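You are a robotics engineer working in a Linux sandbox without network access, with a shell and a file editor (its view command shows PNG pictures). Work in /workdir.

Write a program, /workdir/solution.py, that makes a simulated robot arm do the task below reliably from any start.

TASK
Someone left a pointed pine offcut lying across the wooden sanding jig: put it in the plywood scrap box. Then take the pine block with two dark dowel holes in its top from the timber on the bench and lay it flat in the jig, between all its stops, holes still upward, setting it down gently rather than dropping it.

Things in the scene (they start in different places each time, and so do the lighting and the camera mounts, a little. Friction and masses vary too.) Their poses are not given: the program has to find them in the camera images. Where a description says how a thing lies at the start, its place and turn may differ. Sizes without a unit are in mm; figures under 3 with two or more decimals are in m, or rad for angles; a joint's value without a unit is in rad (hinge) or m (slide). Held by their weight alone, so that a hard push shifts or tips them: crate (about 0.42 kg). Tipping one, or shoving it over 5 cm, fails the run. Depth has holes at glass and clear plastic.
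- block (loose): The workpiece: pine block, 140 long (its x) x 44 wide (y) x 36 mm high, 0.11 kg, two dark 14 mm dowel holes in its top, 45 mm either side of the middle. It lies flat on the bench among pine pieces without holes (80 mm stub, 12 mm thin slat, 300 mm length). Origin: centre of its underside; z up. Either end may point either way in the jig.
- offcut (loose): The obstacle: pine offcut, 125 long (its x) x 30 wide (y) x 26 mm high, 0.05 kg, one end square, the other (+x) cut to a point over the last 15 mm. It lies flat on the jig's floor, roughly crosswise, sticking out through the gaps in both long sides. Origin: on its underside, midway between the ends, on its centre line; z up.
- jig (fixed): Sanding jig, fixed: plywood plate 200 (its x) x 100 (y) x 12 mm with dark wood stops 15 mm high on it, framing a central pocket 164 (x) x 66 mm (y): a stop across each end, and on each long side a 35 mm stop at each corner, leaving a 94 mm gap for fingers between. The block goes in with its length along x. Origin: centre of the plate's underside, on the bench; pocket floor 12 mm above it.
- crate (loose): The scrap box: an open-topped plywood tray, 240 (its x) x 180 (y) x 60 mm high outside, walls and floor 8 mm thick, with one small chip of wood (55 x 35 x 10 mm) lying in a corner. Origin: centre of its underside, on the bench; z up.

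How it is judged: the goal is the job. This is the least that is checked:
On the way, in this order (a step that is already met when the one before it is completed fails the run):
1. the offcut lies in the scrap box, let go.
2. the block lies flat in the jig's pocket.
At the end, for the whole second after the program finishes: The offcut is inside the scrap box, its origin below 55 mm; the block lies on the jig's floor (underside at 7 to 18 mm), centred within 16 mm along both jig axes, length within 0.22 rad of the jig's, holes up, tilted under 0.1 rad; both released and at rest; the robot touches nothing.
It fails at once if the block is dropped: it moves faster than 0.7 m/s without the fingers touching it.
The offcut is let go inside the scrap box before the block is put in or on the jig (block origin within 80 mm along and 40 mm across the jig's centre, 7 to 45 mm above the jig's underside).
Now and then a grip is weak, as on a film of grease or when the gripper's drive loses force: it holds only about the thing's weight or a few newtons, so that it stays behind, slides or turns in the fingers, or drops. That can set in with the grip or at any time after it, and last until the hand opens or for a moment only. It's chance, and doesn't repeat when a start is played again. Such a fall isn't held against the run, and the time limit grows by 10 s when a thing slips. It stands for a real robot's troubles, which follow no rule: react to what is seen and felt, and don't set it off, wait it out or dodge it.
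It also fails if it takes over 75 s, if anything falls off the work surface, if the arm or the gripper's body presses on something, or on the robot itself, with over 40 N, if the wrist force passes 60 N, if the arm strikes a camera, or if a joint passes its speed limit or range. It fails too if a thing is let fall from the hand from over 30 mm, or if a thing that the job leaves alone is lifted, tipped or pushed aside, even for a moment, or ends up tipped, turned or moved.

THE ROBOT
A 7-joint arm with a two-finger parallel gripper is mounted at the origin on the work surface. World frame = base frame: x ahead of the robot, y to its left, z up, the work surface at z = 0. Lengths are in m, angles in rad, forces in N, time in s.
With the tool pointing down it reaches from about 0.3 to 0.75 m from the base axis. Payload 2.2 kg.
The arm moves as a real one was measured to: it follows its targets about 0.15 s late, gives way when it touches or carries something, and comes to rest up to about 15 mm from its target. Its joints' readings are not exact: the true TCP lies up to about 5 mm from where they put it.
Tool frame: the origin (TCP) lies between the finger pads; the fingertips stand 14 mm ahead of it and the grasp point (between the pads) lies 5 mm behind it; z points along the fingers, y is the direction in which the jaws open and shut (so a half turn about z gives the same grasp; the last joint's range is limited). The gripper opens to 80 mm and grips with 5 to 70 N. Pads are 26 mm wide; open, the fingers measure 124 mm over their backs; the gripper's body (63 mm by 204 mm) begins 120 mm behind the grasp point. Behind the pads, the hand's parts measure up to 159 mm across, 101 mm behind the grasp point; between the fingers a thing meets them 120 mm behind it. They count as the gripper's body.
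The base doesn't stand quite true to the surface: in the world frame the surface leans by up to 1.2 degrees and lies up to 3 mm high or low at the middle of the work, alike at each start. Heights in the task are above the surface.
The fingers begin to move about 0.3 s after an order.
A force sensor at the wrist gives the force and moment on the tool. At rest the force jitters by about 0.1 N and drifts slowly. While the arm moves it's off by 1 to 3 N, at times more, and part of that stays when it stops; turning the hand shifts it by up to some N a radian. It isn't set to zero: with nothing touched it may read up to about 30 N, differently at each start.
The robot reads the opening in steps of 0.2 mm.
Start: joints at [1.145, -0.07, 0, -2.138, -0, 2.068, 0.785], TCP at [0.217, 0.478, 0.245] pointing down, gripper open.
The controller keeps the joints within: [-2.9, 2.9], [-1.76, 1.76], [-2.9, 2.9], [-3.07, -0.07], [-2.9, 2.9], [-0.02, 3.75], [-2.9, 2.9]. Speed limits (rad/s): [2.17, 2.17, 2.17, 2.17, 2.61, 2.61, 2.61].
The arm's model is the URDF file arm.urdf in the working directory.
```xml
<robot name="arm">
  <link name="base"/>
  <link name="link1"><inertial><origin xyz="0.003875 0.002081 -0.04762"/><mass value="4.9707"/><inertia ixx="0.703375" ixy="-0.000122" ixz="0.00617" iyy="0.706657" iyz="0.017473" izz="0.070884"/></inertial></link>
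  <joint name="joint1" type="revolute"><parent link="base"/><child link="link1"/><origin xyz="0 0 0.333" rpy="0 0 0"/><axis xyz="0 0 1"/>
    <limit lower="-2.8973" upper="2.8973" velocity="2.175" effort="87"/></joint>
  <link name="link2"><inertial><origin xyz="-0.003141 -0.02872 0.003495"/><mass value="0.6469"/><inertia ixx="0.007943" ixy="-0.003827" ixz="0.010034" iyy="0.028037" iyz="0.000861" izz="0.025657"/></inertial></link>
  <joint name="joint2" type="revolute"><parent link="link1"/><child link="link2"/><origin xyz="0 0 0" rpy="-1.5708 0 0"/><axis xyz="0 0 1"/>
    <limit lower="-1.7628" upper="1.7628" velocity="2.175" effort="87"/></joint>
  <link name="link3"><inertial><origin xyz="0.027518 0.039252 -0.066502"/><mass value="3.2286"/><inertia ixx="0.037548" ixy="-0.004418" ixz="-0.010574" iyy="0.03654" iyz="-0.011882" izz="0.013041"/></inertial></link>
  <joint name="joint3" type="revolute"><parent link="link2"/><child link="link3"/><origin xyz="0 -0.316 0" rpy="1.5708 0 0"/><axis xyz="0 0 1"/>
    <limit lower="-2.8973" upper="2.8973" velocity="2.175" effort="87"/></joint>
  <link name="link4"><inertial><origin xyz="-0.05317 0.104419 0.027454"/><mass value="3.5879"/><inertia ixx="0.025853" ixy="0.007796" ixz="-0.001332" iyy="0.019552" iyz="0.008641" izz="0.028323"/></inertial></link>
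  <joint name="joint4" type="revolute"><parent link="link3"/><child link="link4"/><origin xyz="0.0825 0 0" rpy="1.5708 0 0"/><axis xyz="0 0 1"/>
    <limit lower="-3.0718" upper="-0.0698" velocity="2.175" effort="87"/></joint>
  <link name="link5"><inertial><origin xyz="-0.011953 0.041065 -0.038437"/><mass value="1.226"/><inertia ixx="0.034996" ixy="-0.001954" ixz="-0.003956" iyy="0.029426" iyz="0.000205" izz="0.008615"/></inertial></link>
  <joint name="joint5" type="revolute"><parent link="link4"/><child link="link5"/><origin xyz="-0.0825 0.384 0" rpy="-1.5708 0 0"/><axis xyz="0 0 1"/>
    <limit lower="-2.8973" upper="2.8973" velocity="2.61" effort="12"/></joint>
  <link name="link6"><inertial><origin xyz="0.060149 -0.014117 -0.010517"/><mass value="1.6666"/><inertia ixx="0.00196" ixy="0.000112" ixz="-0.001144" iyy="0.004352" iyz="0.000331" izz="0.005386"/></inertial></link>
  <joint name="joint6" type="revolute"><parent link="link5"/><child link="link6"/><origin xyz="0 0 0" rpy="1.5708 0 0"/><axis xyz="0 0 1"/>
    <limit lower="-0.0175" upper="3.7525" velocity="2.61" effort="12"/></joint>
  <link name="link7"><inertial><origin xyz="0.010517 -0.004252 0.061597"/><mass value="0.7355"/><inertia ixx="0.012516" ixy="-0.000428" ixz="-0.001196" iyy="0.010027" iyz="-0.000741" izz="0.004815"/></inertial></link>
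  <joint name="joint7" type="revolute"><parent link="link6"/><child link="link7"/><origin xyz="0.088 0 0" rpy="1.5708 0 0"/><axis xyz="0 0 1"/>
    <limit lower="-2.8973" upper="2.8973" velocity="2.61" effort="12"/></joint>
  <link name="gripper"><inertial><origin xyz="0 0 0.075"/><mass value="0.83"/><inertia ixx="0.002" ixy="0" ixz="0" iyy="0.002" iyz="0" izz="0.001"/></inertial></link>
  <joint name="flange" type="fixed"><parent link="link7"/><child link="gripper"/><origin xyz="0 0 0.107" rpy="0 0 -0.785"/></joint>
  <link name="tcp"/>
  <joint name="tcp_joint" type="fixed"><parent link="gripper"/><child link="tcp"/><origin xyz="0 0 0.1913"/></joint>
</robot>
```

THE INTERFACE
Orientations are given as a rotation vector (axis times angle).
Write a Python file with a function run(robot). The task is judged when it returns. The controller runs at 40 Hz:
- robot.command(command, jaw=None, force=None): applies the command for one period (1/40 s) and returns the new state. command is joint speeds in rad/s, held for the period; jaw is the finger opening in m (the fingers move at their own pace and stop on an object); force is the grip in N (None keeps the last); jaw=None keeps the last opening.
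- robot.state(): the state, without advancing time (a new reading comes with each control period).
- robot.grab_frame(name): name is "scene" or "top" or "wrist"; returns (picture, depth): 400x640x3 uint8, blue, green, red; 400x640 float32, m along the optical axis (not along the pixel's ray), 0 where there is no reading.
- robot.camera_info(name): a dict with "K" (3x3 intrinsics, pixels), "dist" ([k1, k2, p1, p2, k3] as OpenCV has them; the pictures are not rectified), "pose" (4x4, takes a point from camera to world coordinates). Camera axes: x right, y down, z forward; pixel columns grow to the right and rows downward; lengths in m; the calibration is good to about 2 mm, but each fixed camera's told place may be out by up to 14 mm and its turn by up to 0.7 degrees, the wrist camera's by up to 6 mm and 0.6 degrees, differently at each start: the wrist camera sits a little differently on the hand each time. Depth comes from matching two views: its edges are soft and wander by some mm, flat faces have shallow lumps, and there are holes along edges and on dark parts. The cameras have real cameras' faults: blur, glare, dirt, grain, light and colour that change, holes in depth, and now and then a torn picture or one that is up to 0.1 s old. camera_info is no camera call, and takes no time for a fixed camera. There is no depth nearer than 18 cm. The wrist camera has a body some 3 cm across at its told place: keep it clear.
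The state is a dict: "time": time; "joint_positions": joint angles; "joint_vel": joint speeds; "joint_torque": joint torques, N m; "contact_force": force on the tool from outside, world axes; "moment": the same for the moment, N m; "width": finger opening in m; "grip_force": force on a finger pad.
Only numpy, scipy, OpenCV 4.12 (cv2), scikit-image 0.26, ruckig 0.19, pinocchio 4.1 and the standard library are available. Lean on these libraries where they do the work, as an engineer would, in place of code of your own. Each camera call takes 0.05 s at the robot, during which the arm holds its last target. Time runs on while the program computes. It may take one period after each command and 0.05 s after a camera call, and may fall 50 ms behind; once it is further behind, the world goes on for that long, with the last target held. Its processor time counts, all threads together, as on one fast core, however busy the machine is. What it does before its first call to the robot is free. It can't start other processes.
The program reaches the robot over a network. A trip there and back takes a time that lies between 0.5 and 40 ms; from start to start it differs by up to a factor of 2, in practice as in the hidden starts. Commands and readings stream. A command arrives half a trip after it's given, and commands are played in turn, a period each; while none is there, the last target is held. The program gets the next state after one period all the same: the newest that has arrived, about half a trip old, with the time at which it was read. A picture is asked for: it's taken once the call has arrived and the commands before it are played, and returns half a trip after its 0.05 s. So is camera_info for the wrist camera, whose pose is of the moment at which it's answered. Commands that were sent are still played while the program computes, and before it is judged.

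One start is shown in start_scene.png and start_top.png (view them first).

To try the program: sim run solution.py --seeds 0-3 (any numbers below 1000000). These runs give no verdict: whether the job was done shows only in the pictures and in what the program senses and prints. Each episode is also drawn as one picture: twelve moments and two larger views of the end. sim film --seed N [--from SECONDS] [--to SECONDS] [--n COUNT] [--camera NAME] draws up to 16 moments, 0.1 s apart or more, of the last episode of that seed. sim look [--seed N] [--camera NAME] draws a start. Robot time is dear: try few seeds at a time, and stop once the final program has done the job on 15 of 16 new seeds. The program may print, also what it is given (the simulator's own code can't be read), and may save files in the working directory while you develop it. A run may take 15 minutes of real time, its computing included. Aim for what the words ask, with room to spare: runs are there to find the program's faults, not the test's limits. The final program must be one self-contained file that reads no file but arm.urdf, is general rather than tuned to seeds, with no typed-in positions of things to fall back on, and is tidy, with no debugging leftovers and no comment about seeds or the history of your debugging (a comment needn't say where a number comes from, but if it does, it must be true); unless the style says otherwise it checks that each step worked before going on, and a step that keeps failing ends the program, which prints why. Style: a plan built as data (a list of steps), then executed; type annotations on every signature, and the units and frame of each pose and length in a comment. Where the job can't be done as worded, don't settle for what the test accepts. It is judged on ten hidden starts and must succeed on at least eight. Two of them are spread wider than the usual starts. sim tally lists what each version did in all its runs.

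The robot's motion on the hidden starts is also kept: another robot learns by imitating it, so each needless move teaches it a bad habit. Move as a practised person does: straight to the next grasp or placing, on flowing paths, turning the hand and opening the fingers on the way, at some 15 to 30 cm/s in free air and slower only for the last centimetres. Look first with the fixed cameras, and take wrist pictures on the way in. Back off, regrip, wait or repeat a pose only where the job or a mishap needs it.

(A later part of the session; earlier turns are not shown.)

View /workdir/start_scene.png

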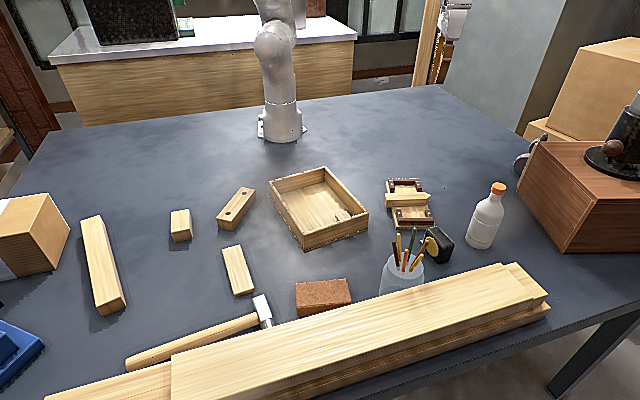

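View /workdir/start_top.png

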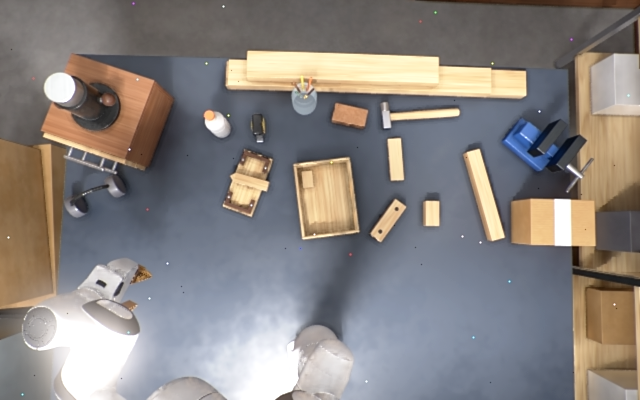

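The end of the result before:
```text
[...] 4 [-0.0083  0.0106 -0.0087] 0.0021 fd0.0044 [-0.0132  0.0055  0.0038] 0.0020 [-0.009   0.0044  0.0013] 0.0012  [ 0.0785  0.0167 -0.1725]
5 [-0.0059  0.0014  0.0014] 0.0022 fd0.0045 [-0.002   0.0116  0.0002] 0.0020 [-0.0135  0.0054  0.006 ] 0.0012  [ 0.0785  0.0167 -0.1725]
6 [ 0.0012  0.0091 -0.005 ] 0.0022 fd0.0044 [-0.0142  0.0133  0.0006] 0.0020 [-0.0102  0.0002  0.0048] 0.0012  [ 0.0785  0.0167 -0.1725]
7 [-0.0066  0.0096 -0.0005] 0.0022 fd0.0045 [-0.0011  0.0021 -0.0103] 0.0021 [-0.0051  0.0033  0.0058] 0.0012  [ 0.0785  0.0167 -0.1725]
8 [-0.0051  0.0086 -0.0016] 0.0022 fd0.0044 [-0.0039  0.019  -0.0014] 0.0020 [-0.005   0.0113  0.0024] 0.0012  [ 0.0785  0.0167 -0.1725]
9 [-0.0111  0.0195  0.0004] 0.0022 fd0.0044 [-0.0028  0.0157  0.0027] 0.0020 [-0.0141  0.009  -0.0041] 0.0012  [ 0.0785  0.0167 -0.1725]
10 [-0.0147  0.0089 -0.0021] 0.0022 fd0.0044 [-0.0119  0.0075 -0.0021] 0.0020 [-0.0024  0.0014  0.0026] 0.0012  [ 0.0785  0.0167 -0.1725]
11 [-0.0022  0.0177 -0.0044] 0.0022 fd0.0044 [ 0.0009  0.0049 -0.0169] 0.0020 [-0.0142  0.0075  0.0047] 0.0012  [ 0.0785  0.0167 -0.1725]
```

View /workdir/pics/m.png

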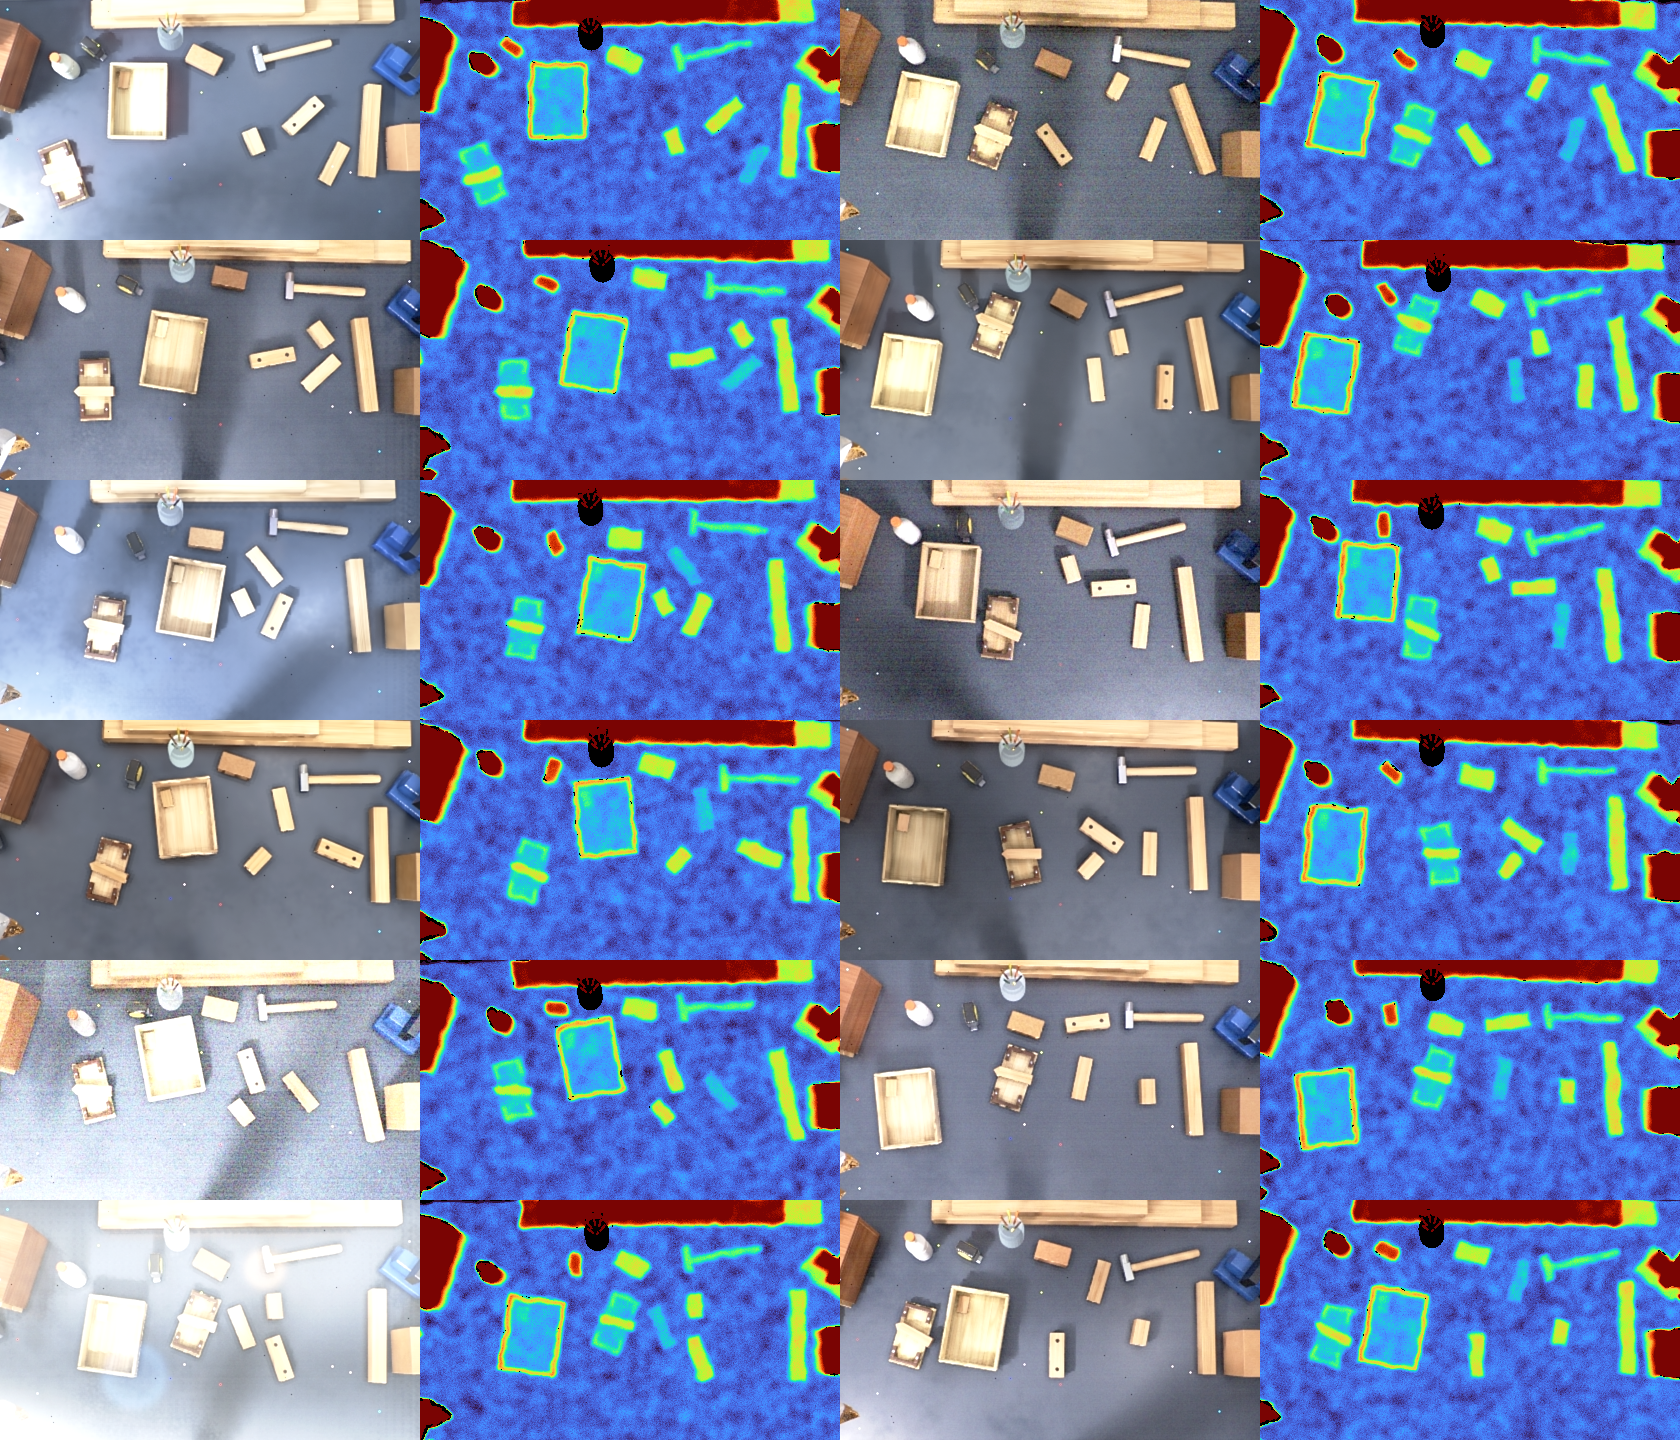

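```bash
cd /workdir; cat > dev/v2.py <<'E'
import pickle,glob,cv2,numpy as np
np.set_printoptions(precision=4,suppress=True,linewidth=150)
X=np.array([[-0.0001,-0.9633,-0.2686,0.0785],[1,.0002,-.0011,.0167],[.0011,-.2686,.9633,-.1725],[0,0,0,1]])
T=[]
for k in range(12):
    d=pickle.load(open(glob.glob(f'data/cap_{k}_*')[0],'rb'))
    im,dp=d['wrist'][0];K=d['wrist_info']['K']
    v,u=np.mgrid[:400,:640]
    P=np.dstack([(u-K[0,2])/K[0,0]*dp,(v-K[1,2])/K[1,1]*dp,dp])@X[:3,:3].T+X[:3,3]
    near=(dp>0)&(dp<.24)
    s=''
    for sg in (-1,1):
        Q=P[near&(P[...,1]*sg>0)]
        s+=f'{len(Q)} {np.percentile(Q,5,axis=0)} {np.percentile(Q,95,axis=0)} | ' if len(Q) else 'none'
    print(k,s,K[0,0],K[0,2],d['state']['width'])
    h=cv2.applyColorMap(np.clip((dp-.17)/.05*255,0,255).astype(np.uint8),cv2.COLORMAP_TURBO); h[dp==0]=0
    T.append(cv2.resize(np.hstack([im[195:275,205:375],h[195:275,205:375]]),None,fx=2.5,fy=2.5,interpolation=0))
cv2.imwrite('pics/m.png',np.vstack([np.hstack(T[i:i+2]) for i in range(0,12,2)]))
E
python3 dev/v2.py
```

View /workdir/pics/m.png

```text
0 258 [-0.014  -0.0507 -0.008 ] [ 0.0087 -0.0427  0.0156] | 64 [ 0.0045  0.0367 -0.0046] [0.0092 0.0449 0.014 ] |  223.16666666666666 309.96666666666664 0.080445
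1 280 [-0.0153 -0.0466 -0.0072] [ 0.0072 -0.038   0.0098] | 83 [ 0.0027  0.0419 -0.0046] [0.0069 0.0506 0.0183] |  223.16666666666666 309.96666666666664 0.080445
2 207 [-0.0117 -0.0443 -0.0077] [ 0.012  -0.0385  0.0088] | 26 [ 0.0059  0.041  -0.0005] [0.0111 0.0491 0.0172] |  223.16666666666666 309.96666666666664 0.080445
3 312 [-0.0106 -0.0479 -0.0065] [ 0.0126 -0.0386  0.0156] | 86 [ 0.008   0.0409 -0.0026] [0.0131 0.0505 0.0194] |  223.16666666666666 309.96666666666664 0.080445
4 250 [-0.0073 -0.0459 -0.0058] [ 0.0161 -0.0373  0.0147] | 73 [ 0.0122  0.0422 -0.0022] [0.0158 0.0512 0.0128] |  223.16666666666666 309.96666666666664 0.080445
5 169 [-0.0169 -0.0436 -0.0071] [ 0.0107 -0.0373  0.0114] | 42 [ 0.001   0.0424 -0.0026] [0.011  0.0533 0.0299] |  223.16666666666666 309.96666666666664 0.080445
6 249 [-0.0129 -0.0486 -0.0079] [ 0.0106 -0.0404  0.0136] | 56 [ 0.0077  0.0395 -0.0043] [0.0115 0.0469 0.0097] |  223.16666666666666 309.96666666666664 0.080445
7 236 [-0.0149 -0.049  -0.0053] [ 0.0101 -0.041   0.0222] | 53 [ 0.0021  0.039  -0.0046] [0.0094 0.0489 0.0251] |  223.16666666666666 309.96666666666664 0.080445
8 214 [-0.0131 -0.044  -0.0073] [ 0.0116 -0.0365  0.0195] | 48 [ 0.0075  0.0432 -0.0042] [0.0116 0.0506 0.0188] |  223.16666666666666 309.96666666666664 0.080445
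9 311 [-0.0156 -0.0521 -0.0073] [ 0.008  -0.0428  0.0158] | 93 [ 0.0031  0.0372 -0.0045] [0.0081 0.0471 0.0188] |  223.16666666666666 309.96666666666664 0.080445
10 308 [-0.017  -0.0466 -0.0049] [ 0.0068 -0.0371  0.013 ] | 80 [-0.0011  0.0432 -0.0035] [0.0058 0.0518 0.0304] |  223.16666666666666 309.96666666666664 0.080445
11 183 [-0.0103 -0.0459 -0.0071] [ 0.0136 -0.0392  0.021 ] | 36 [ 0.0077  0.04   -0.0025] [0.0137 0.0479 0.0156] |  223.16666666666666 309.96666666666664 0.080445
```

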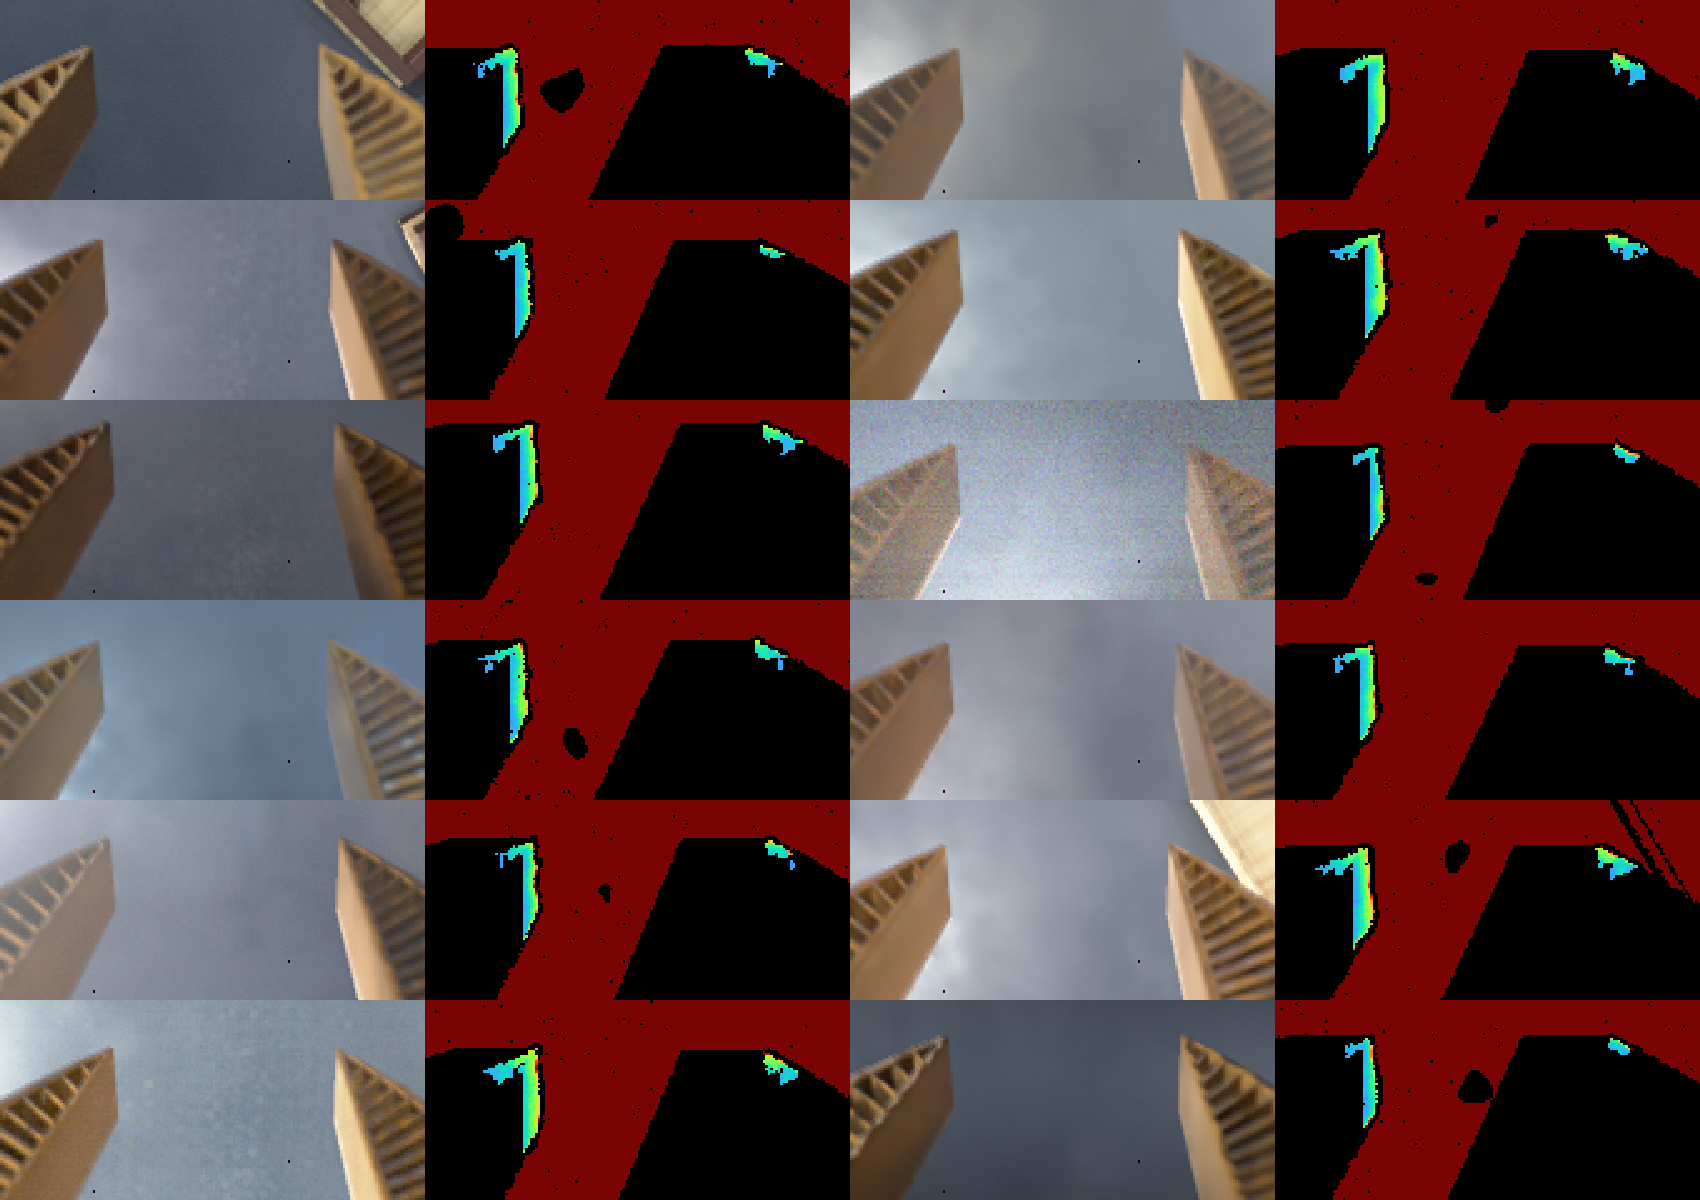

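```bash
cd /workdir; cat > dev/v3.py <<'E'
import pickle,glob,cv2,numpy as np
np.set_printoptions(precision=1,suppress=True,linewidth=150)
X=np.array([[-0.0001,-0.9633,-0.2686,0.0785],[1,.0002,-.0011,.0167],[.0011,-.2686,.9633,-.1725],[0,0,0,1]])
R=[]
for k in range(12):
    d=pickle.load(open(glob.glob(f'data/cap_{k}_*')[0],'rb'))
    im,dp=d['wrist'][0];K=d['wrist_info']['K']
    v,u=np.mgrid[:400,:640]
    P=np.dstack([(u-K[0,2])/K[0,0]*dp,(v-K[1,2])/K[1,1]*dp,dp])@X[:3,:3].T+X[:3,3]
    near=(dp>0)&(dp<.24)
    # rays cut with the fingertip plane
    ray=P-X[:3,3]; C=X[:3,3]+ray*((.014-X[2,3])/np.maximum(ray[...,2:],1e-6))
    L=C[near&(P[...,1]<0)];Rr=C[near&(P[...,1]>0)]
    PL=P[near&(P[...,1]<0)]
    r=[np.percentile(L[:,0],98),np.percentile(L[:,0],2),np.percentile(Rr[:,0],95),np.percentile(L[:,1],90),np.percentile(Rr[:,1],5),np.percentile(PL[:,2],50),np.percentile(PL[:,2],80),np.percentile(PL[:,2],90),len(L)/1e4]
    R.append(r);print(k,np.array(r)*1e3)
print(np.mean(R,0)*1e3,np.std(R,0)*1e3)
E
python3 dev/v3.py
cat > dev/mot.py <<'E'
import numpy as np, pickle, pinocchio as pin
m=pin.buildModelFromUrdf('arm.urdf');D=m.createData();F=m.getFrameId('tcp')
def fk(q):
    pin.framesForwardKinematics(m,D,q);return D.oMf[F].copy()
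def run(robot):
    s=robot.state();q=s['joint_positions'].copy();q0=q.copy();log=[];pics=[]
    def go(p,yaw,T,hold,jaw=None,snap=()):
        nonlocal q,s
        M=fk(q);p0=M.translation.copy();y0=np.arctan2(M.rotation[1,0],M.rotation[0,0])
        for i in range(int((T+hold)*40)):
            u=min(1,(i+1)/40/T);u=u**3*(10-15*u+6*u*u)
            y=y0+(yaw-y0)*u;c,n=np.cos(y),np.sin(y)
            R=np.array([[c,n,0],[n,-c,0],[0,0,-1]]);M=fk(q)
            e=np.r_[p0+(np.array(p)-p0)*u-M.translation,pin.log3(R@M.rotation.T)]
            J=pin.computeFrameJacobian(m,D,q,F,pin.LOCAL_WORLD_ALIGNED)
            dq=np.zeros(7);k=[0,1,3,4,5,6];dq[k]=np.linalg.solve(J[:,k],e)
            q=q+dq;s=robot.command(dq*40,jaw=jaw);log.append((q.copy(),s))
            if i in snap:
                a=s['time'];f=robot.grab_frame('wrist');b=robot.state()['time'];I=robot.camera_info('wrist');c2=robot.state()['time']
                pics.append((a,b,c2,f,I));print(a,b,c2)
    go([.45,.2,.2],0.0,1.8,1.0,jaw=.06)
    go([.45,.2,.12],0.0,0.8,1.0,snap=(10,18))
    go([.55,-.25,.2],1.,2.4,1.0,jaw=.03)
    go([.55,-.25,.1],1.,1,1.0,jaw=.08)
    go([.555,-.245,.1],1.,.4,1.0)
    pickle.dump((log,pics),open('/workdir/data/mot.pkl','wb'))
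E
sim run dev/mot.py --seeds 3
```

```bash
cd /workdir; python3 -c "import matplotlib; print('mpl')"; cat > dev/m2.py <<'E'
import pickle,numpy as np,sys
sys.path.insert(0,'dev');from mot import fk,pin
np.set_printoptions(precision=1,suppress=True,linewidth=190)
log,pics=pickle.load(open('data/mot.pkl','rb'))
for i,(q,s) in enumerate(log):
    if i%6: continue
    a=fk(q);b=fk(s['joint_positions']);c=fk(log[max(i-6,0)][0])
    print(f"{s['time']:.3f}",a.translation*1e3,(b.translation-c.translation)*1e3,(s['joint_positions']-log[max(i-6,0)][0])*1e3,s['contact_force'],round(s['width']*1e3,1))
E
python3 dev/m2.py
```

```text
0 [  6.2 -26.1   6.2 -46.3  37.9  -0.3   4.7   7.4  25.8]
1 [  4.4 -28.2   4.4 -40.6  43.4   0.2   5.5   7.6  28. ]
2 [  8.7 -23.3   7.1 -42.3  42.4  -1.6   2.2   4.1  20.7]
3 [ 10.6 -22.2  11.5 -40.4  41.6   1.6   7.9  10.7  31.2]
4 [ 14.1 -16.7  14.1 -39.5  43.1   1.    7.1  10.3  25. ]
5 [  6.8 -24.3   8.  -41.4  44.1  -1.2   2.4   6.   16.9]
6 [  8.  -25.3   8.9 -43.4  40.6   0.7   5.2   8.6  24.9]
7 [  7.1 -24.3   6.2 -43.9  40.6   0.3   6.1  10.9  23.6]
8 [  8.  -23.4   8.9 -39.5  44.9   0.3   5.3  11.4  21.4]
9 [  6.  -26.3   6.2 -45.4  38.    0.3   6.9  10.   31.1]
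10 [  5.2 -28.1   4.4 -38.9  44.3   1.6   7.5   9.9  30.8]
11 [  9.2 -19.9   9.8 -43.4  42.   -1.3   2.9   8.2  18.3]
[  7.9 -24.    8.  -42.1  41.9   0.1   5.3   8.8  24.8] [2.5 3.2 2.7 2.3 2.2 1.  1.9 2.1 4.7]
seed 3: ran (12.82 s)
  peaks (forces smoothed over 0.04 s; joint_speed as a share of its limit): {'wrist_N': 1.16, 'joint_speed': 0.56}
  printed:
    3.075 3.125 3.1333
    3.3333 3.3833 3.3917
seed 3 drawn, picture: /workdir/pics/film_13_3.png
1 run
```

```text
0.025 [216.5 477.4 244.4] [-0.  0.  0.] [ 0.   1.2 -0.   1.8  0.  -2.1 -0. ] [2.4 0.1 0.4] 80.4
0.175 [218.4 475.2 244.1] [-0.  0.  0.] [ 0.   1.2  0.   1.8  0.  -2.1 -0. ] [2.2 0.1 0.4] 80.4
0.325 [226.8 465.2 242.5] [-0.6  1.  -0.3] [ 2.9  4.6 -1.   5.2  0.  -3.5 -4.1] [1.4 0.5 0.2] 79.8
0.475 [244.2 444.5 239.1] [ 0.7  2.6 -2.4] [  6.3  18.9  -5.4  17.9   0.  -10.  -14.2] [ 1.3 -0.2  0.4] 67.3
0.625 [270.4 413.3 234.2] [ 3.5  2.5 -4.4] [  8.3  35.  -12.2  33.4   0.  -22.5 -27.2] [1.5 1.3 1.2] 60.4
0.775 [303.2 374.3 227.9] [ 4.9 -0.2 -3.7] [ 10.4  40.4 -19.5  42.9   0.  -38.7 -40.5] [ 1.6  0.1 -0.8] 60.0
0.925 [339.3 331.4 221.1] [ 5.3 -2.8 -2.5] [ 12.4  37.7 -25.7  42.7   0.  -44.1 -51.5] [ 2.1  0.2 -0. ] 60.0
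1.075 [374.7 289.3 214.3] [ 4.7 -4.8 -2.4] [ 13.7  32.  -29.5  36.    0.  -40.5 -58.6] [ 2.6 -0.1 -1.1] 60.0
1.225 [405.7 252.6 208.4] [ 3.1 -6.1 -2.1] [ 14.1  23.8 -30.2  26.8   0.  -34.4 -60.8] [ 2.9 -0.9 -0.4] 60.0
1.375 [429.1 224.8 204. ] [-0.1 -7.7  0.8] [ 14.7   4.5 -30.2  12.3   0.  -30.3 -58.3] [ 2.6 -1.5  1.2] 60.0
1.525 [443.5 207.8 201.2] [-3.3 -8.1  1.6] [ 16.9  -9.8 -30.2  -2.6   0.  -22.6 -51.1] [ 2.4 -2.4 -0. ] 60.0
1.675 [449.3 200.8 200.1] [-5.4 -7.  -0. ] [ 19.6 -12.5 -29.5 -10.7   0.  -15.3 -40.3] [ 3.2 -1.6  0.2] 60.0
1.825 [450. 200. 200.] [-5.5 -4.7 -0.4] [ 19.7  -9.3 -25.1  -8.1   0.  -15.  -27.5] [ 2.8 -1.3  0.1] 60.0
1.975 [450. 200. 200.] [-5.6 -2.7 -0.2] [ 19.4  -7.6 -20.7  -5.8   0.  -15.3 -16.7] [ 2.5 -0.9  0.1] 60.0
2.125 [450. 200. 200.] [-5.8 -2.  -0.1] [ 19.4  -7.6 -19.1  -5.6   0.  -15.3 -12.7] [ 2.5 -0.7 -0.2] 60.0
2.275 [450. 200. 200.] [-5.7 -2.2 -0.1] [ 18.9  -7.6 -19.1  -5.6   0.  -15.3 -12.3] [ 2.5 -0.6 -0.2] 60.0
2.425 [450. 200. 200.] [-5.7 -2.3 -0.1] [ 18.7  -7.6 -19.1  -5.6   0.  -15.3 -12.2] [ 2.5 -0.6 -0.1] 60.0
2.575 [450. 200. 200.] [-5.7 -2.3 -0.1] [ 18.7  -7.6 -19.1  -5.6   0.  -15.3 -12.2] [ 2.4 -0.7 -0.1] 60.0
2.725 [450. 200. 200.] [-5.7 -2.3 -0.1] [ 18.7  -7.6 -19.1  -5.6   0.  -15.3 -12.2] [ 2.4 -0.6 -0.2] 60.0
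2.875 [450.  200.  199.4] [-5.7 -2.3 -0.1] [ 18.7  -7.6 -19.1  -5.6   0.  -15.3 -12.2] [ 2.4 -0.8 -0.1] 60.0
3.025 [450.  200.  188.9] [-5.7 -2.3  0.2] [ 18.7  -7.8 -19.1  -4.9   0.  -16.7 -12.2] [ 2.3 -0.9  0.4] 60.0
3.233 [450.  200.  164.7] [-5.7 -2.3 -2.3] [ 18.7   0.1 -19.1  -1.7   0.  -17.8 -12.2] [ 2.4 -1.1  0.3] 60.0
3.442 [450. 200. 138.] [-6.2 -2.7 -8.7] [ 18.7  12.  -19.1  -5.3   0.   -6.9 -12.1] [ 1.4 -0.6 -0.5] 60.0
3.592 [450.  200.  122.4] [-5.7 -2.6 -2. ] [ 18.7   3.9 -19.1   5.4   0.  -27.5 -12.1] [ 2.4 -0.4  0.3] 60.0
3.742 [450. 200. 120.] [-5.  -2.5 -0.3] [ 18.7   1.6 -19.1   7.8   0.  -31.3 -12.1] [ 2.6 -0.4 -0.2] 60.0
3.892 [450. 200. 120.] [-4.  -2.1 -1.4] [ 18.7   5.3 -19.1   8.6   0.  -26.3 -12.1] [ 2.2 -0.5  0.4] 60.0
4.042 [450. 200. 120.] [-3.4 -1.8 -1.2] [ 18.7   5.3 -19.1   8.6   0.  -24.3 -12.1] [ 2.6 -0.5  0.2] 60.0
4.192 [450. 200. 120.] [-3.4 -1.8 -1.2] [ 18.7   5.3 -19.1   8.6   0.  -24.1 -12.1] [ 2.3 -0.4  0.1] 60.0
4.342 [450. 200. 120.] [-3.4 -1.8 -1.2] [ 18.7   5.3 -19.1   8.6   0.  -24.1 -12.1] [ 2.3 -0.4  0.2] 60.0
4.492 [450. 200. 120.] [-3.4 -1.8 -1.2] [ 18.7   5.3 -19.1   8.6   0.  -24.1 -12.1] [ 2.3 -0.5  0.3] 60.0
4.642 [450. 200. 120.] [-3.4 -1.8 -1.2] [ 18.7   5.3 -19.1   8.6   0.  -24.1 -12.1] [ 2.2 -0.5  0.2] 60.0
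4.792 [450.  199.9 120. ] [-3.4 -1.8 -1.2] [ 18.7   5.3 -19.1   8.6   0.  -24.1 -12.1] [ 2.3 -0.4  0.2] 60.0
4.942 [450.7 196.8 120.6] [-3.3 -1.8 -1.2] [ 18.6   5.4 -19.1   8.7   0.  -24.1 -11.6] [ 2.2 -0.3 -0. ] 60.0
5.092 [453.  186.6 122.4] [-3.  -1.  -1.8] [ 19.8   8.1 -19.1  10.3   0.  -23.1   1.5] [ 2.4 -0.5  0.1] 55.9
5.242 [457.3 167.  125.9] [-1.5  0.3 -3.5] [ 21.   16.5 -19.1  15.4   0.  -19.6  19.6] [ 2.4 -0.4  0.5] 41.9
5.392 [463.9 137.4 131.1] [ 2.5  0.8 -5. ] [ 18.9  27.1 -19.1  22.9   0.  -12.5  28.6] [2.5 0.4 0.3] 31.0
5.542 [472.5  98.5 138. ] [ 6.8  0.3 -5.1] [ 15.8  31.8 -19.1  25.3   0.   -0.3  35.6] [ 3.3  0.2 -1.3] 30.1
5.692 [482.8  52.2 146.3] [ 9.3 -1.1 -4.8] [ 13.9  29.7 -20.2  20.1   0.   14.9  42. ] [2.4 0.7 0.9] 29.9
5.842 [494.1   1.3 155.3] [ 7.7 -3.6 -5. ] [ 13.8  20.1 -23.1   5.7   0.   27.6  47.1] [ 1.4 -0.7 -0.1] 29.9
5.992 [505.8 -51.3 164.7] [ 5.7 -5.2 -3.4] [ 14.    7.7 -24.8  -6.6   0.   35.   51.1] [ 1.7  0.  -0.1] 29.9
6.142 [ 517.1 -102.3  173.7] [ 2.2 -5.8  1.4] [ 14.  -15.2 -25.2 -22.5   0.   37.8  53.1] [ 2.2 -1.8  0.5] 29.9
6.292 [ 527.4 -148.5  181.9] [-0.8 -5.6  4.5] [ 14.5 -31.6 -25.2 -36.4   0.   42.4  52.8] [1.7 0.3 0.5] 29.9
6.442 [ 536.  -187.4  188.9] [-1.8 -5.   3.6] [ 15.7 -33.4 -25.3 -42.8   0.   48.7  50.6] [ 2.5 -0.7 -0.4] 29.9
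6.592 [ 542.6 -217.   194.1] [-1.6 -4.6  1.9] [ 17.1 -29.5 -25.2 -43.3   0.   51.7  46.3] [ 2.8 -0.5  1.4] 29.9
6.742 [ 547.  -236.6  197.6] [-1.2 -4.1  0.8] [ 18.6 -25.5 -25.2 -41.    0.   50.3  40.6] [ 2.9 -0.4  0.2] 29.9
6.892 [ 549.3 -246.8  199.4] [-0.6 -3.2  0.2] [ 20.1 -21.6 -24.8 -36.9   0.   46.3  34.2] [ 2.6 -0.8 -0.6] 29.9
7.042 [ 550.  -249.9  200. ] [ 0.3 -1.9 -0.4] [ 20.4 -17.1 -22.5 -31.4   0.   41.2  28.3] [ 2.6 -1.2  0. ] 29.9
7.192 [ 550. -250.  200.] [ 1.2 -0.7 -0.7] [ 20.3 -13.4 -20.1 -26.3   0.   36.4  23.2] [ 2.4 -0.4  0. ] 29.9
7.342 [ 550. -250.  200.] [ 1.5  0.1 -0.6] [ 20.4 -12.3 -18.7 -24.2   0.   33.7  20.3] [ 2.3 -0.2  0.1] 29.9
7.492 [ 550. -250.  200.] [ 1.5  0.3 -0.6] [ 20.3 -12.3 -18.5 -23.9   0.   33.1  19.4] [ 2.2 -0.3  0. ] 29.9
7.642 [ 550. -250.  200.] [ 1.5  0.2 -0.6] [ 20.2 -12.3 -18.5 -24.    0.   33.   19. ] [ 2.2 -0.3 -0.1] 29.9
7.792 [ 550. -250.  200.] [ 1.5  0.2 -0.6] [ 20.2 -12.3 -18.5 -23.9   0.   33.   19. ] [ 2.3 -0.2 -0.1] 29.9
7.942 [ 550. -250.  200.] [ 1.5  0.2 -0.6] [ 20.2 -12.3 -18.5 -23.9   0.   33.   18.9] [ 2.2 -0.3  0. ] 29.9
8.092 [ 550. -250.  200.] [ 1.5  0.2 -0.6] [ 20.2 -12.3 -18.5 -23.9   0.   33.   18.9] [ 2.3 -0.2  0. ] 29.9
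8.242 [ 550.  -250.   198.4] [ 1.5  0.2 -0.6] [ 20.2 -12.3 -18.5 -23.9   0.   33.   18.9] [ 2.3 -0.2 -0.1] 29.9
8.392 [ 550.  -250.   186.8] [1.2 0.3 0. ] [ 20.2 -12.3 -18.5 -21.9   0.   29.3  18.9] [ 2.1 -0.6  0.9] 29.9
8.542 [ 550.  -250.   163.9] [-1.3  1.4  2.1] [ 20.2 -10.  -18.5  -9.3   0.    2.8  18.9] [ 2.9 -0.4  1. ] 38.4
8.692 [ 550.  -250.   136.2] [-4.9  2.9  1.6] [ 20.2  -5.2 -18.5   1.    0.  -23.6  18.9] [2.4 0.3 0.9] 53.1
8.842 [ 550.  -250.   113.2] [-5.5  3.  -1.2] [ 20.2   1.1 -18.5   3.7   0.  -26.1  18.9] [ 1.7  0.3 -0.5] 68.2
8.992 [ 550.  -250.   101.6] [-5.   2.6 -2.9] [ 20.2   5.5 -18.5   5.8   0.  -24.3  18.9] [ 3.  -0.5 -0.8] 79.1
9.142 [ 550. -250.  100.] [-3.7  1.9 -2.2] [ 20.2   6.4 -18.5   8.6   0.  -23.5  18.9] [ 2.5 -0.4 -0.7] 79.9
9.292 [ 550. -250.  100.] [-2.7  1.5 -1.1] [ 20.2   5.3 -18.5   9.4   0.  -22.   18.9] [ 2.  -0.2  0.3] 79.9
9.442 [ 550. -250.  100.] [-2.5  1.4 -1. ] [ 20.2   5.3 -18.5   9.4   0.  -21.2  18.9] [ 2.  -0.1  0.1] 79.9
9.592 [ 550. -250.  100.] [-2.4  1.4 -1. ] [ 20.2   5.3 -18.5   9.4   0.  -21.1  18.9] [ 2.  -0.2  0.2] 79.9
9.742 [ 550. -250.  100.] [-2.4  1.4 -1. ] [ 20.2   5.3 -18.5   9.4   0.  -21.   18.9] [ 2.1 -0.1  0. ] 79.9
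9.892 [ 550. -250.  100.] [-2.4  1.4 -1. ] [ 20.2   5.3 -18.5   9.4   0.  -21.   18.9] [ 2.1 -0.2  0.2] 79.9
10.042 [ 550. -250.  100.] [-2.4  1.4 -1. ] [ 20.2   5.3 -18.5   9.4   0.  -21.   18.9] [ 2.1 -0.1  0.1] 79.9
10.192 [ 550.2 -249.8  100. ] [-2.4  1.4 -1. ] [ 20.2   5.3 -18.5   9.4   0.  -21.   18.9] [ 2.1 -0.1  0.1] 79.9
10.342 [ 553.1 -246.9  100. ] [-2.5  1.4 -1. ] [ 19.7   5.  -18.    8.9   0.  -20.8  18.4] [ 1.9 -0.4 -0. ] 79.9
10.492 [ 555. -245.  100.] [-3.8  1.3 -0.9] [ 13.5   1.2 -13.2   3.2   0.  -17.7  12.2] [ 1.6 -0.2  0.4] 79.9
10.642 [ 555. -245.  100.] [-4.3  1.9 -0.8] [  9.3  -1.3  -8.6  -0.5   0.  -15.8   8. ] [ 2.3  0.  -0.1] 79.9
10.792 [ 555. -245.  100.] [-4.2  1.9 -0.7] [  9.3  -1.3  -8.5  -0.4   0.  -15.7   8. ] [ 2.2 -0.2 -0.1] 79.9
10.942 [ 555. -245.  100.] [-4.2  1.9 -0.7] [  9.3  -1.3  -8.5  -0.4   0.  -15.7   8. ] [ 2.4 -0.2  0. ] 79.9
11.092 [ 555. -245.  100.] [-4.2  1.9 -0.7] [  9.3  -1.3  -8.5  -0.4   0.  -15.7   8. ] [ 2.4 -0.1 -0.1] 79.9
11.242 [ 555. -245.  100.] [-4.2  1.9 -0.7] [  9.3  -1.3  -8.5  -0.4   0.  -15.7   8. ] [ 2.3 -0.2  0.1] 79.9
11.392 [ 555. -245.  100.] [-4.2  1.9 -0.7] [  9.3  -1.3  -8.5  -0.4   0.  -15.7   8. ] [ 2.3 -0.3  0. ] 79.9
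Traceback (most recent call last):
  File "<string>", line 1, in <module>
    import matplotlib; print('mpl')
    ^^^^^^^^^^^^^^^^^
ModuleNotFoundError: No module named 'matplotlib'
```

```bash
cd /workdir; cat > dev/m3.py <<'E'
import pickle,numpy as np,sys
from scipy.optimize import least_squares
np.set_printoptions(precision=4,suppress=True,linewidth=190)
log,pics=pickle.load(open('data/mot.pkl','rb'))
t=np.array([s['time'] for q,s in log]);Q=np.array([q for q,s in log]);M=np.array([s['joint_positions'] for q,s in log])
tt=np.arange(0,t[-1],.005)
for j in (0,1,2,3,5,6):
    def sim(p):
        tau,b,c,d,m=p;u=np.interp(tt-d,t,Q[:,j]);x=M[0,j];v=0;o=[]
        for ui in u:
            e=ui-x-c;vv=np.sign(e)*max(abs(e)-b,0)/tau;v+=(vv-v)*min(1,.005/m);x+=v*.005;o.append(x)
        return np.interp(t,tt,o)-M[:,j]
    r=least_squares(sim,[.15,.012,0,.02,.03],bounds=([.01,0,-.03,0,.006],[1,.1,.03,.2,.3]),x_scale=[.1,.01,.01,.02,.02]);print(j,r.x,r.fun.std())
print(np.array([s['joint_vel'] for q,s in log[40:44]]),np.diff(M[39:44],axis=0)*40)
E
python3 dev/m3.py
```

```text
0 [ 0.1424  0.0187 -0.0023  0.      0.0666] 0.001338555748729833
1 [ 0.0383  0.0167 -0.0112  0.1524  0.089 ] 0.0071873954253827725
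2 [0.15  0.012 0.    0.02  0.03 ] 0.006102743414576538
3 [0.2116 0.0117 0.0017 0.0039 0.0414] 0.007019995528690777
5 [ 0.1007  0.0278 -0.0068  0.0933  0.0076] 0.005119834177812919
6 [0.1791 0.0211 0.0002 0.     0.0798] 0.008080224570437734
[[-0.7793 -0.1173 -0.0225 -0.2559 -0.0017  0.1596  0.3618]
 [-0.7851 -0.0959 -0.0182 -0.2343 -0.0012  0.1623  0.364 ]
 [-0.7882 -0.0731 -0.0137 -0.213  -0.0011  0.1645  0.3656]
 [-0.7884 -0.051  -0.0095 -0.1876 -0.0007  0.1653  0.3681]] [[-0.7756 -0.1271 -0.0233 -0.266  -0.      0.1582  0.3601]
 [-0.783  -0.1062 -0.0193 -0.2456  0.      0.162   0.363 ]
 [-0.7876 -0.0843 -0.0151 -0.2236  0.      0.1646  0.3658]
 [-0.7891 -0.062  -0.0108 -0.2003 -0.0001  0.1656  0.3678]]
```

```bash
cd /workdir; cat > dev/m4.py <<'E'
import pickle,numpy as np,sys,glob,cv2
sys.path.insert(0,'dev');from mot import fk,pin
np.set_printoptions(precision=4,suppress=True,linewidth=190)
X=np.array([[-0.0001,-0.9633,-0.2686,0.0785],[1,.0002,-.0011,.0167],[.0011,-.2686,.9633,-.1725],[0,0,0,1]])
log,pics=pickle.load(open('data/mot.pkl','rb'))
t=np.array([s['time'] for q,s in log]);M=np.array([s['joint_positions'] for q,s in log])
def cloud(dp,K,T):
    v,u=np.mgrid[:400,:640]
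    return np.dstack([(u-K[0,2])/K[0,0]*dp,(v-K[1,2])/K[1,1]*dp,dp])@T[:3,:3].T+T[:3,3]
def plane(P,ok):
    Q=P[ok&(abs(P[...,2])<.03)]
    A=np.c_[Q[:,0]-.45,Q[:,1]-.2,np.ones(len(Q))];w=np.ones(len(Q),bool)
    for t in (.015,.008,.004,.003,.003):
        c=np.linalg.lstsq(A[w],Q[w,2],rcond=None)[0]; w=abs(A@c-Q[:,2])<t
    return c
d=pickle.load(open(glob.glob('data/cap_2_*')[0],'rb'));I=d['wrist_info'];dp=d['wrist'][0][1]
print('static',plane(cloud(dp,I['K'],I['pose']),dp>0))
out=[]
for a,b,c,(im,dp),I in pics:
    for tt in (a-.025,a,a+.025,b):
        T=fk(np.array([np.interp(tt,t,M[:,j]) for j in range(7)])).homogeneous@X
        P=cloud(dp,I['K'],T);pl=plane(P,dp>0);print(round(tt-a,3),pl)
    h=P[...,2]-pl[0]*(P[...,0]-.45)-pl[1]*(P[...,1]-.2)-pl[2]
    H=np.full((400,400),-1.);i=((P[...,:2]-[.25,.1])/.001).astype(int);ok=(dp>0)&(i>=0).all(-1)&(i<400).all(-1)
    np.maximum.at(H,(i[ok][:,0],i[ok][:,1]),h[ok]);H=np.where(H<-.5,cv2.dilate(H,np.ones((2,2))),H)
    c=cv2.applyColorMap(np.clip((H+.005)/.05*255,0,255).astype(np.uint8),cv2.COLORMAP_TURBO);c[H<-.5]=0
    out.append(np.vstack([cv2.resize(im,(800,500)),cv2.resize(c,None,fx=2,fy=2,interpolation=0)]))
cv2.imwrite('pics/m.png',np.hstack(out))
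E
python3 dev/m4.py
```

View /workdir/pics/m.png

```text
static [-0.0147  0.0065  0.0055]
-0.025 [-0.0135  0.0147  0.0064]
0.0 [-0.014   0.0144  0.0058]
0.025 [-0.0144  0.0142  0.0044]
0.05 [-0.0148  0.014   0.0029]
-0.025 [-0.0137  0.0147  0.0092]
0.0 [-0.014   0.0145  0.0058]
0.025 [-0.0144  0.0142  0.0015]
0.05 [-0.0148  0.0139 -0.0027]
```

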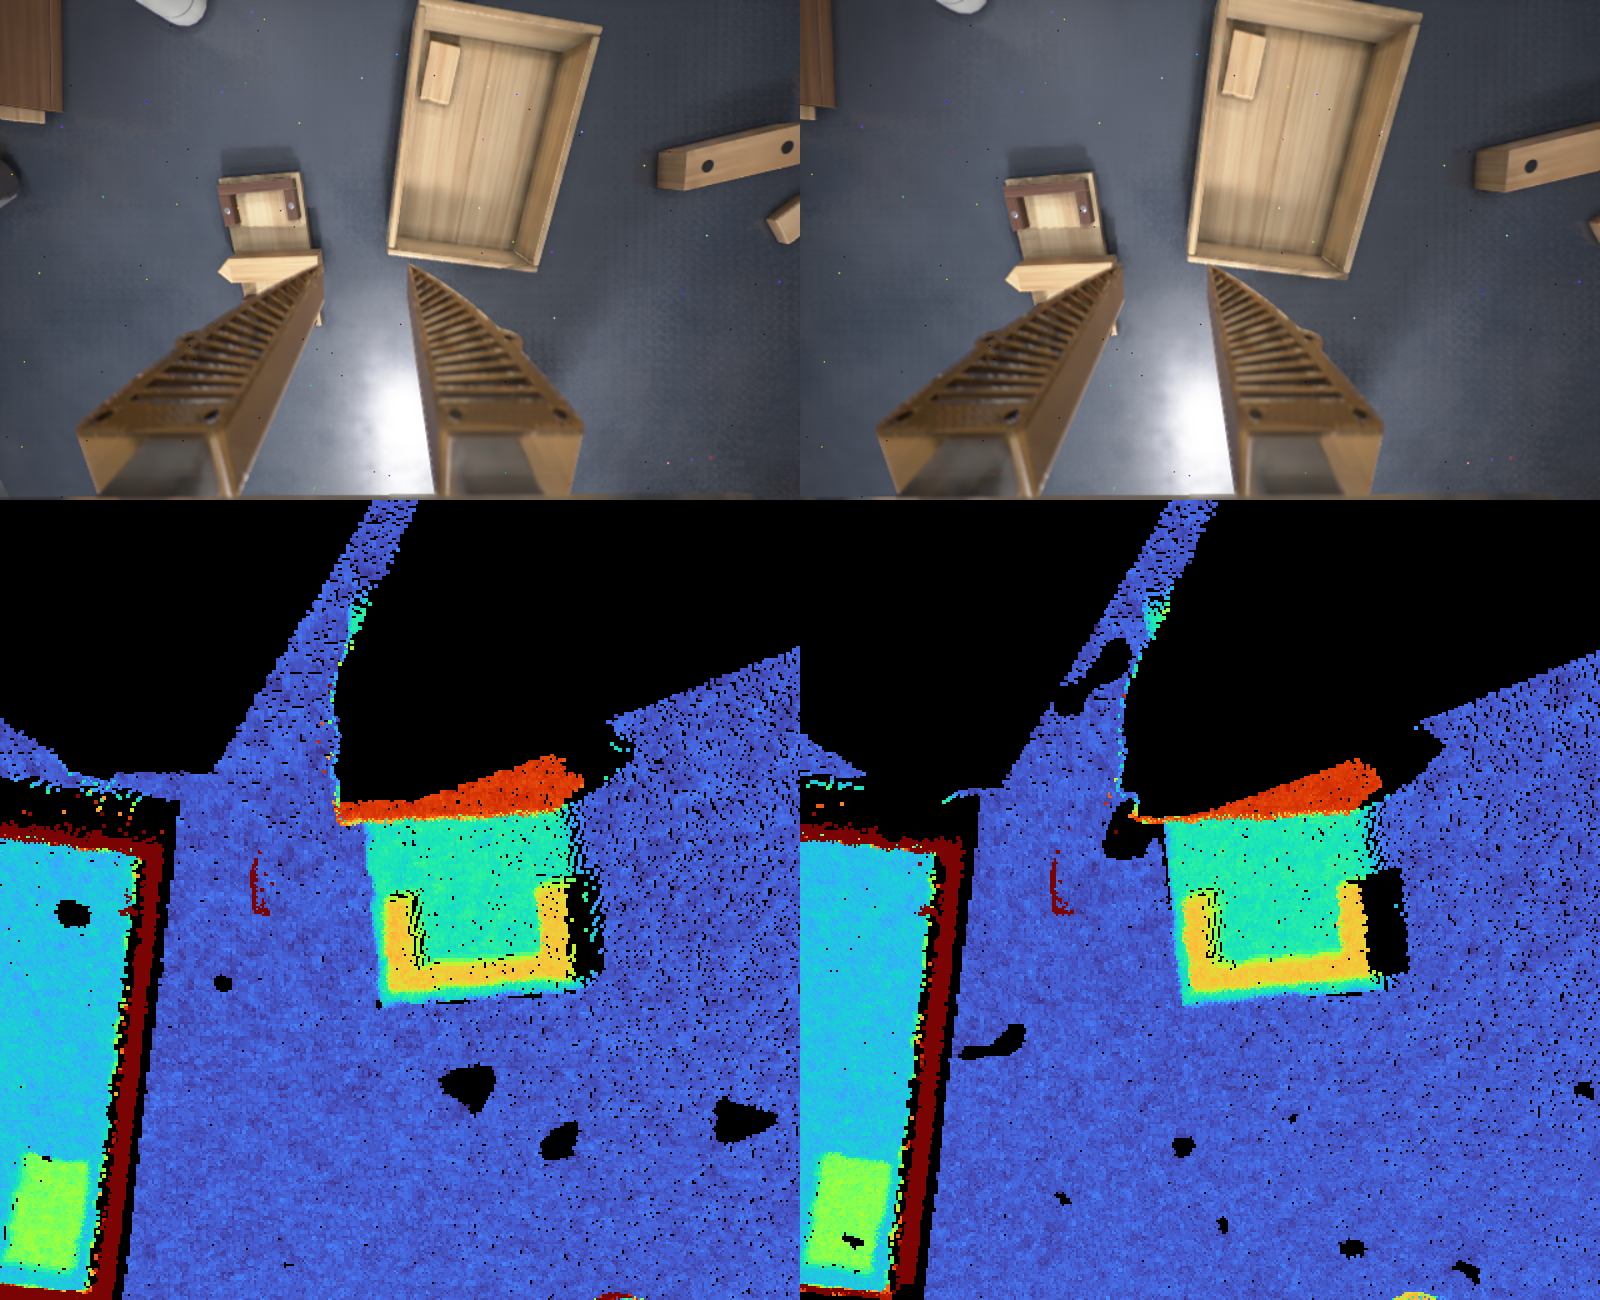

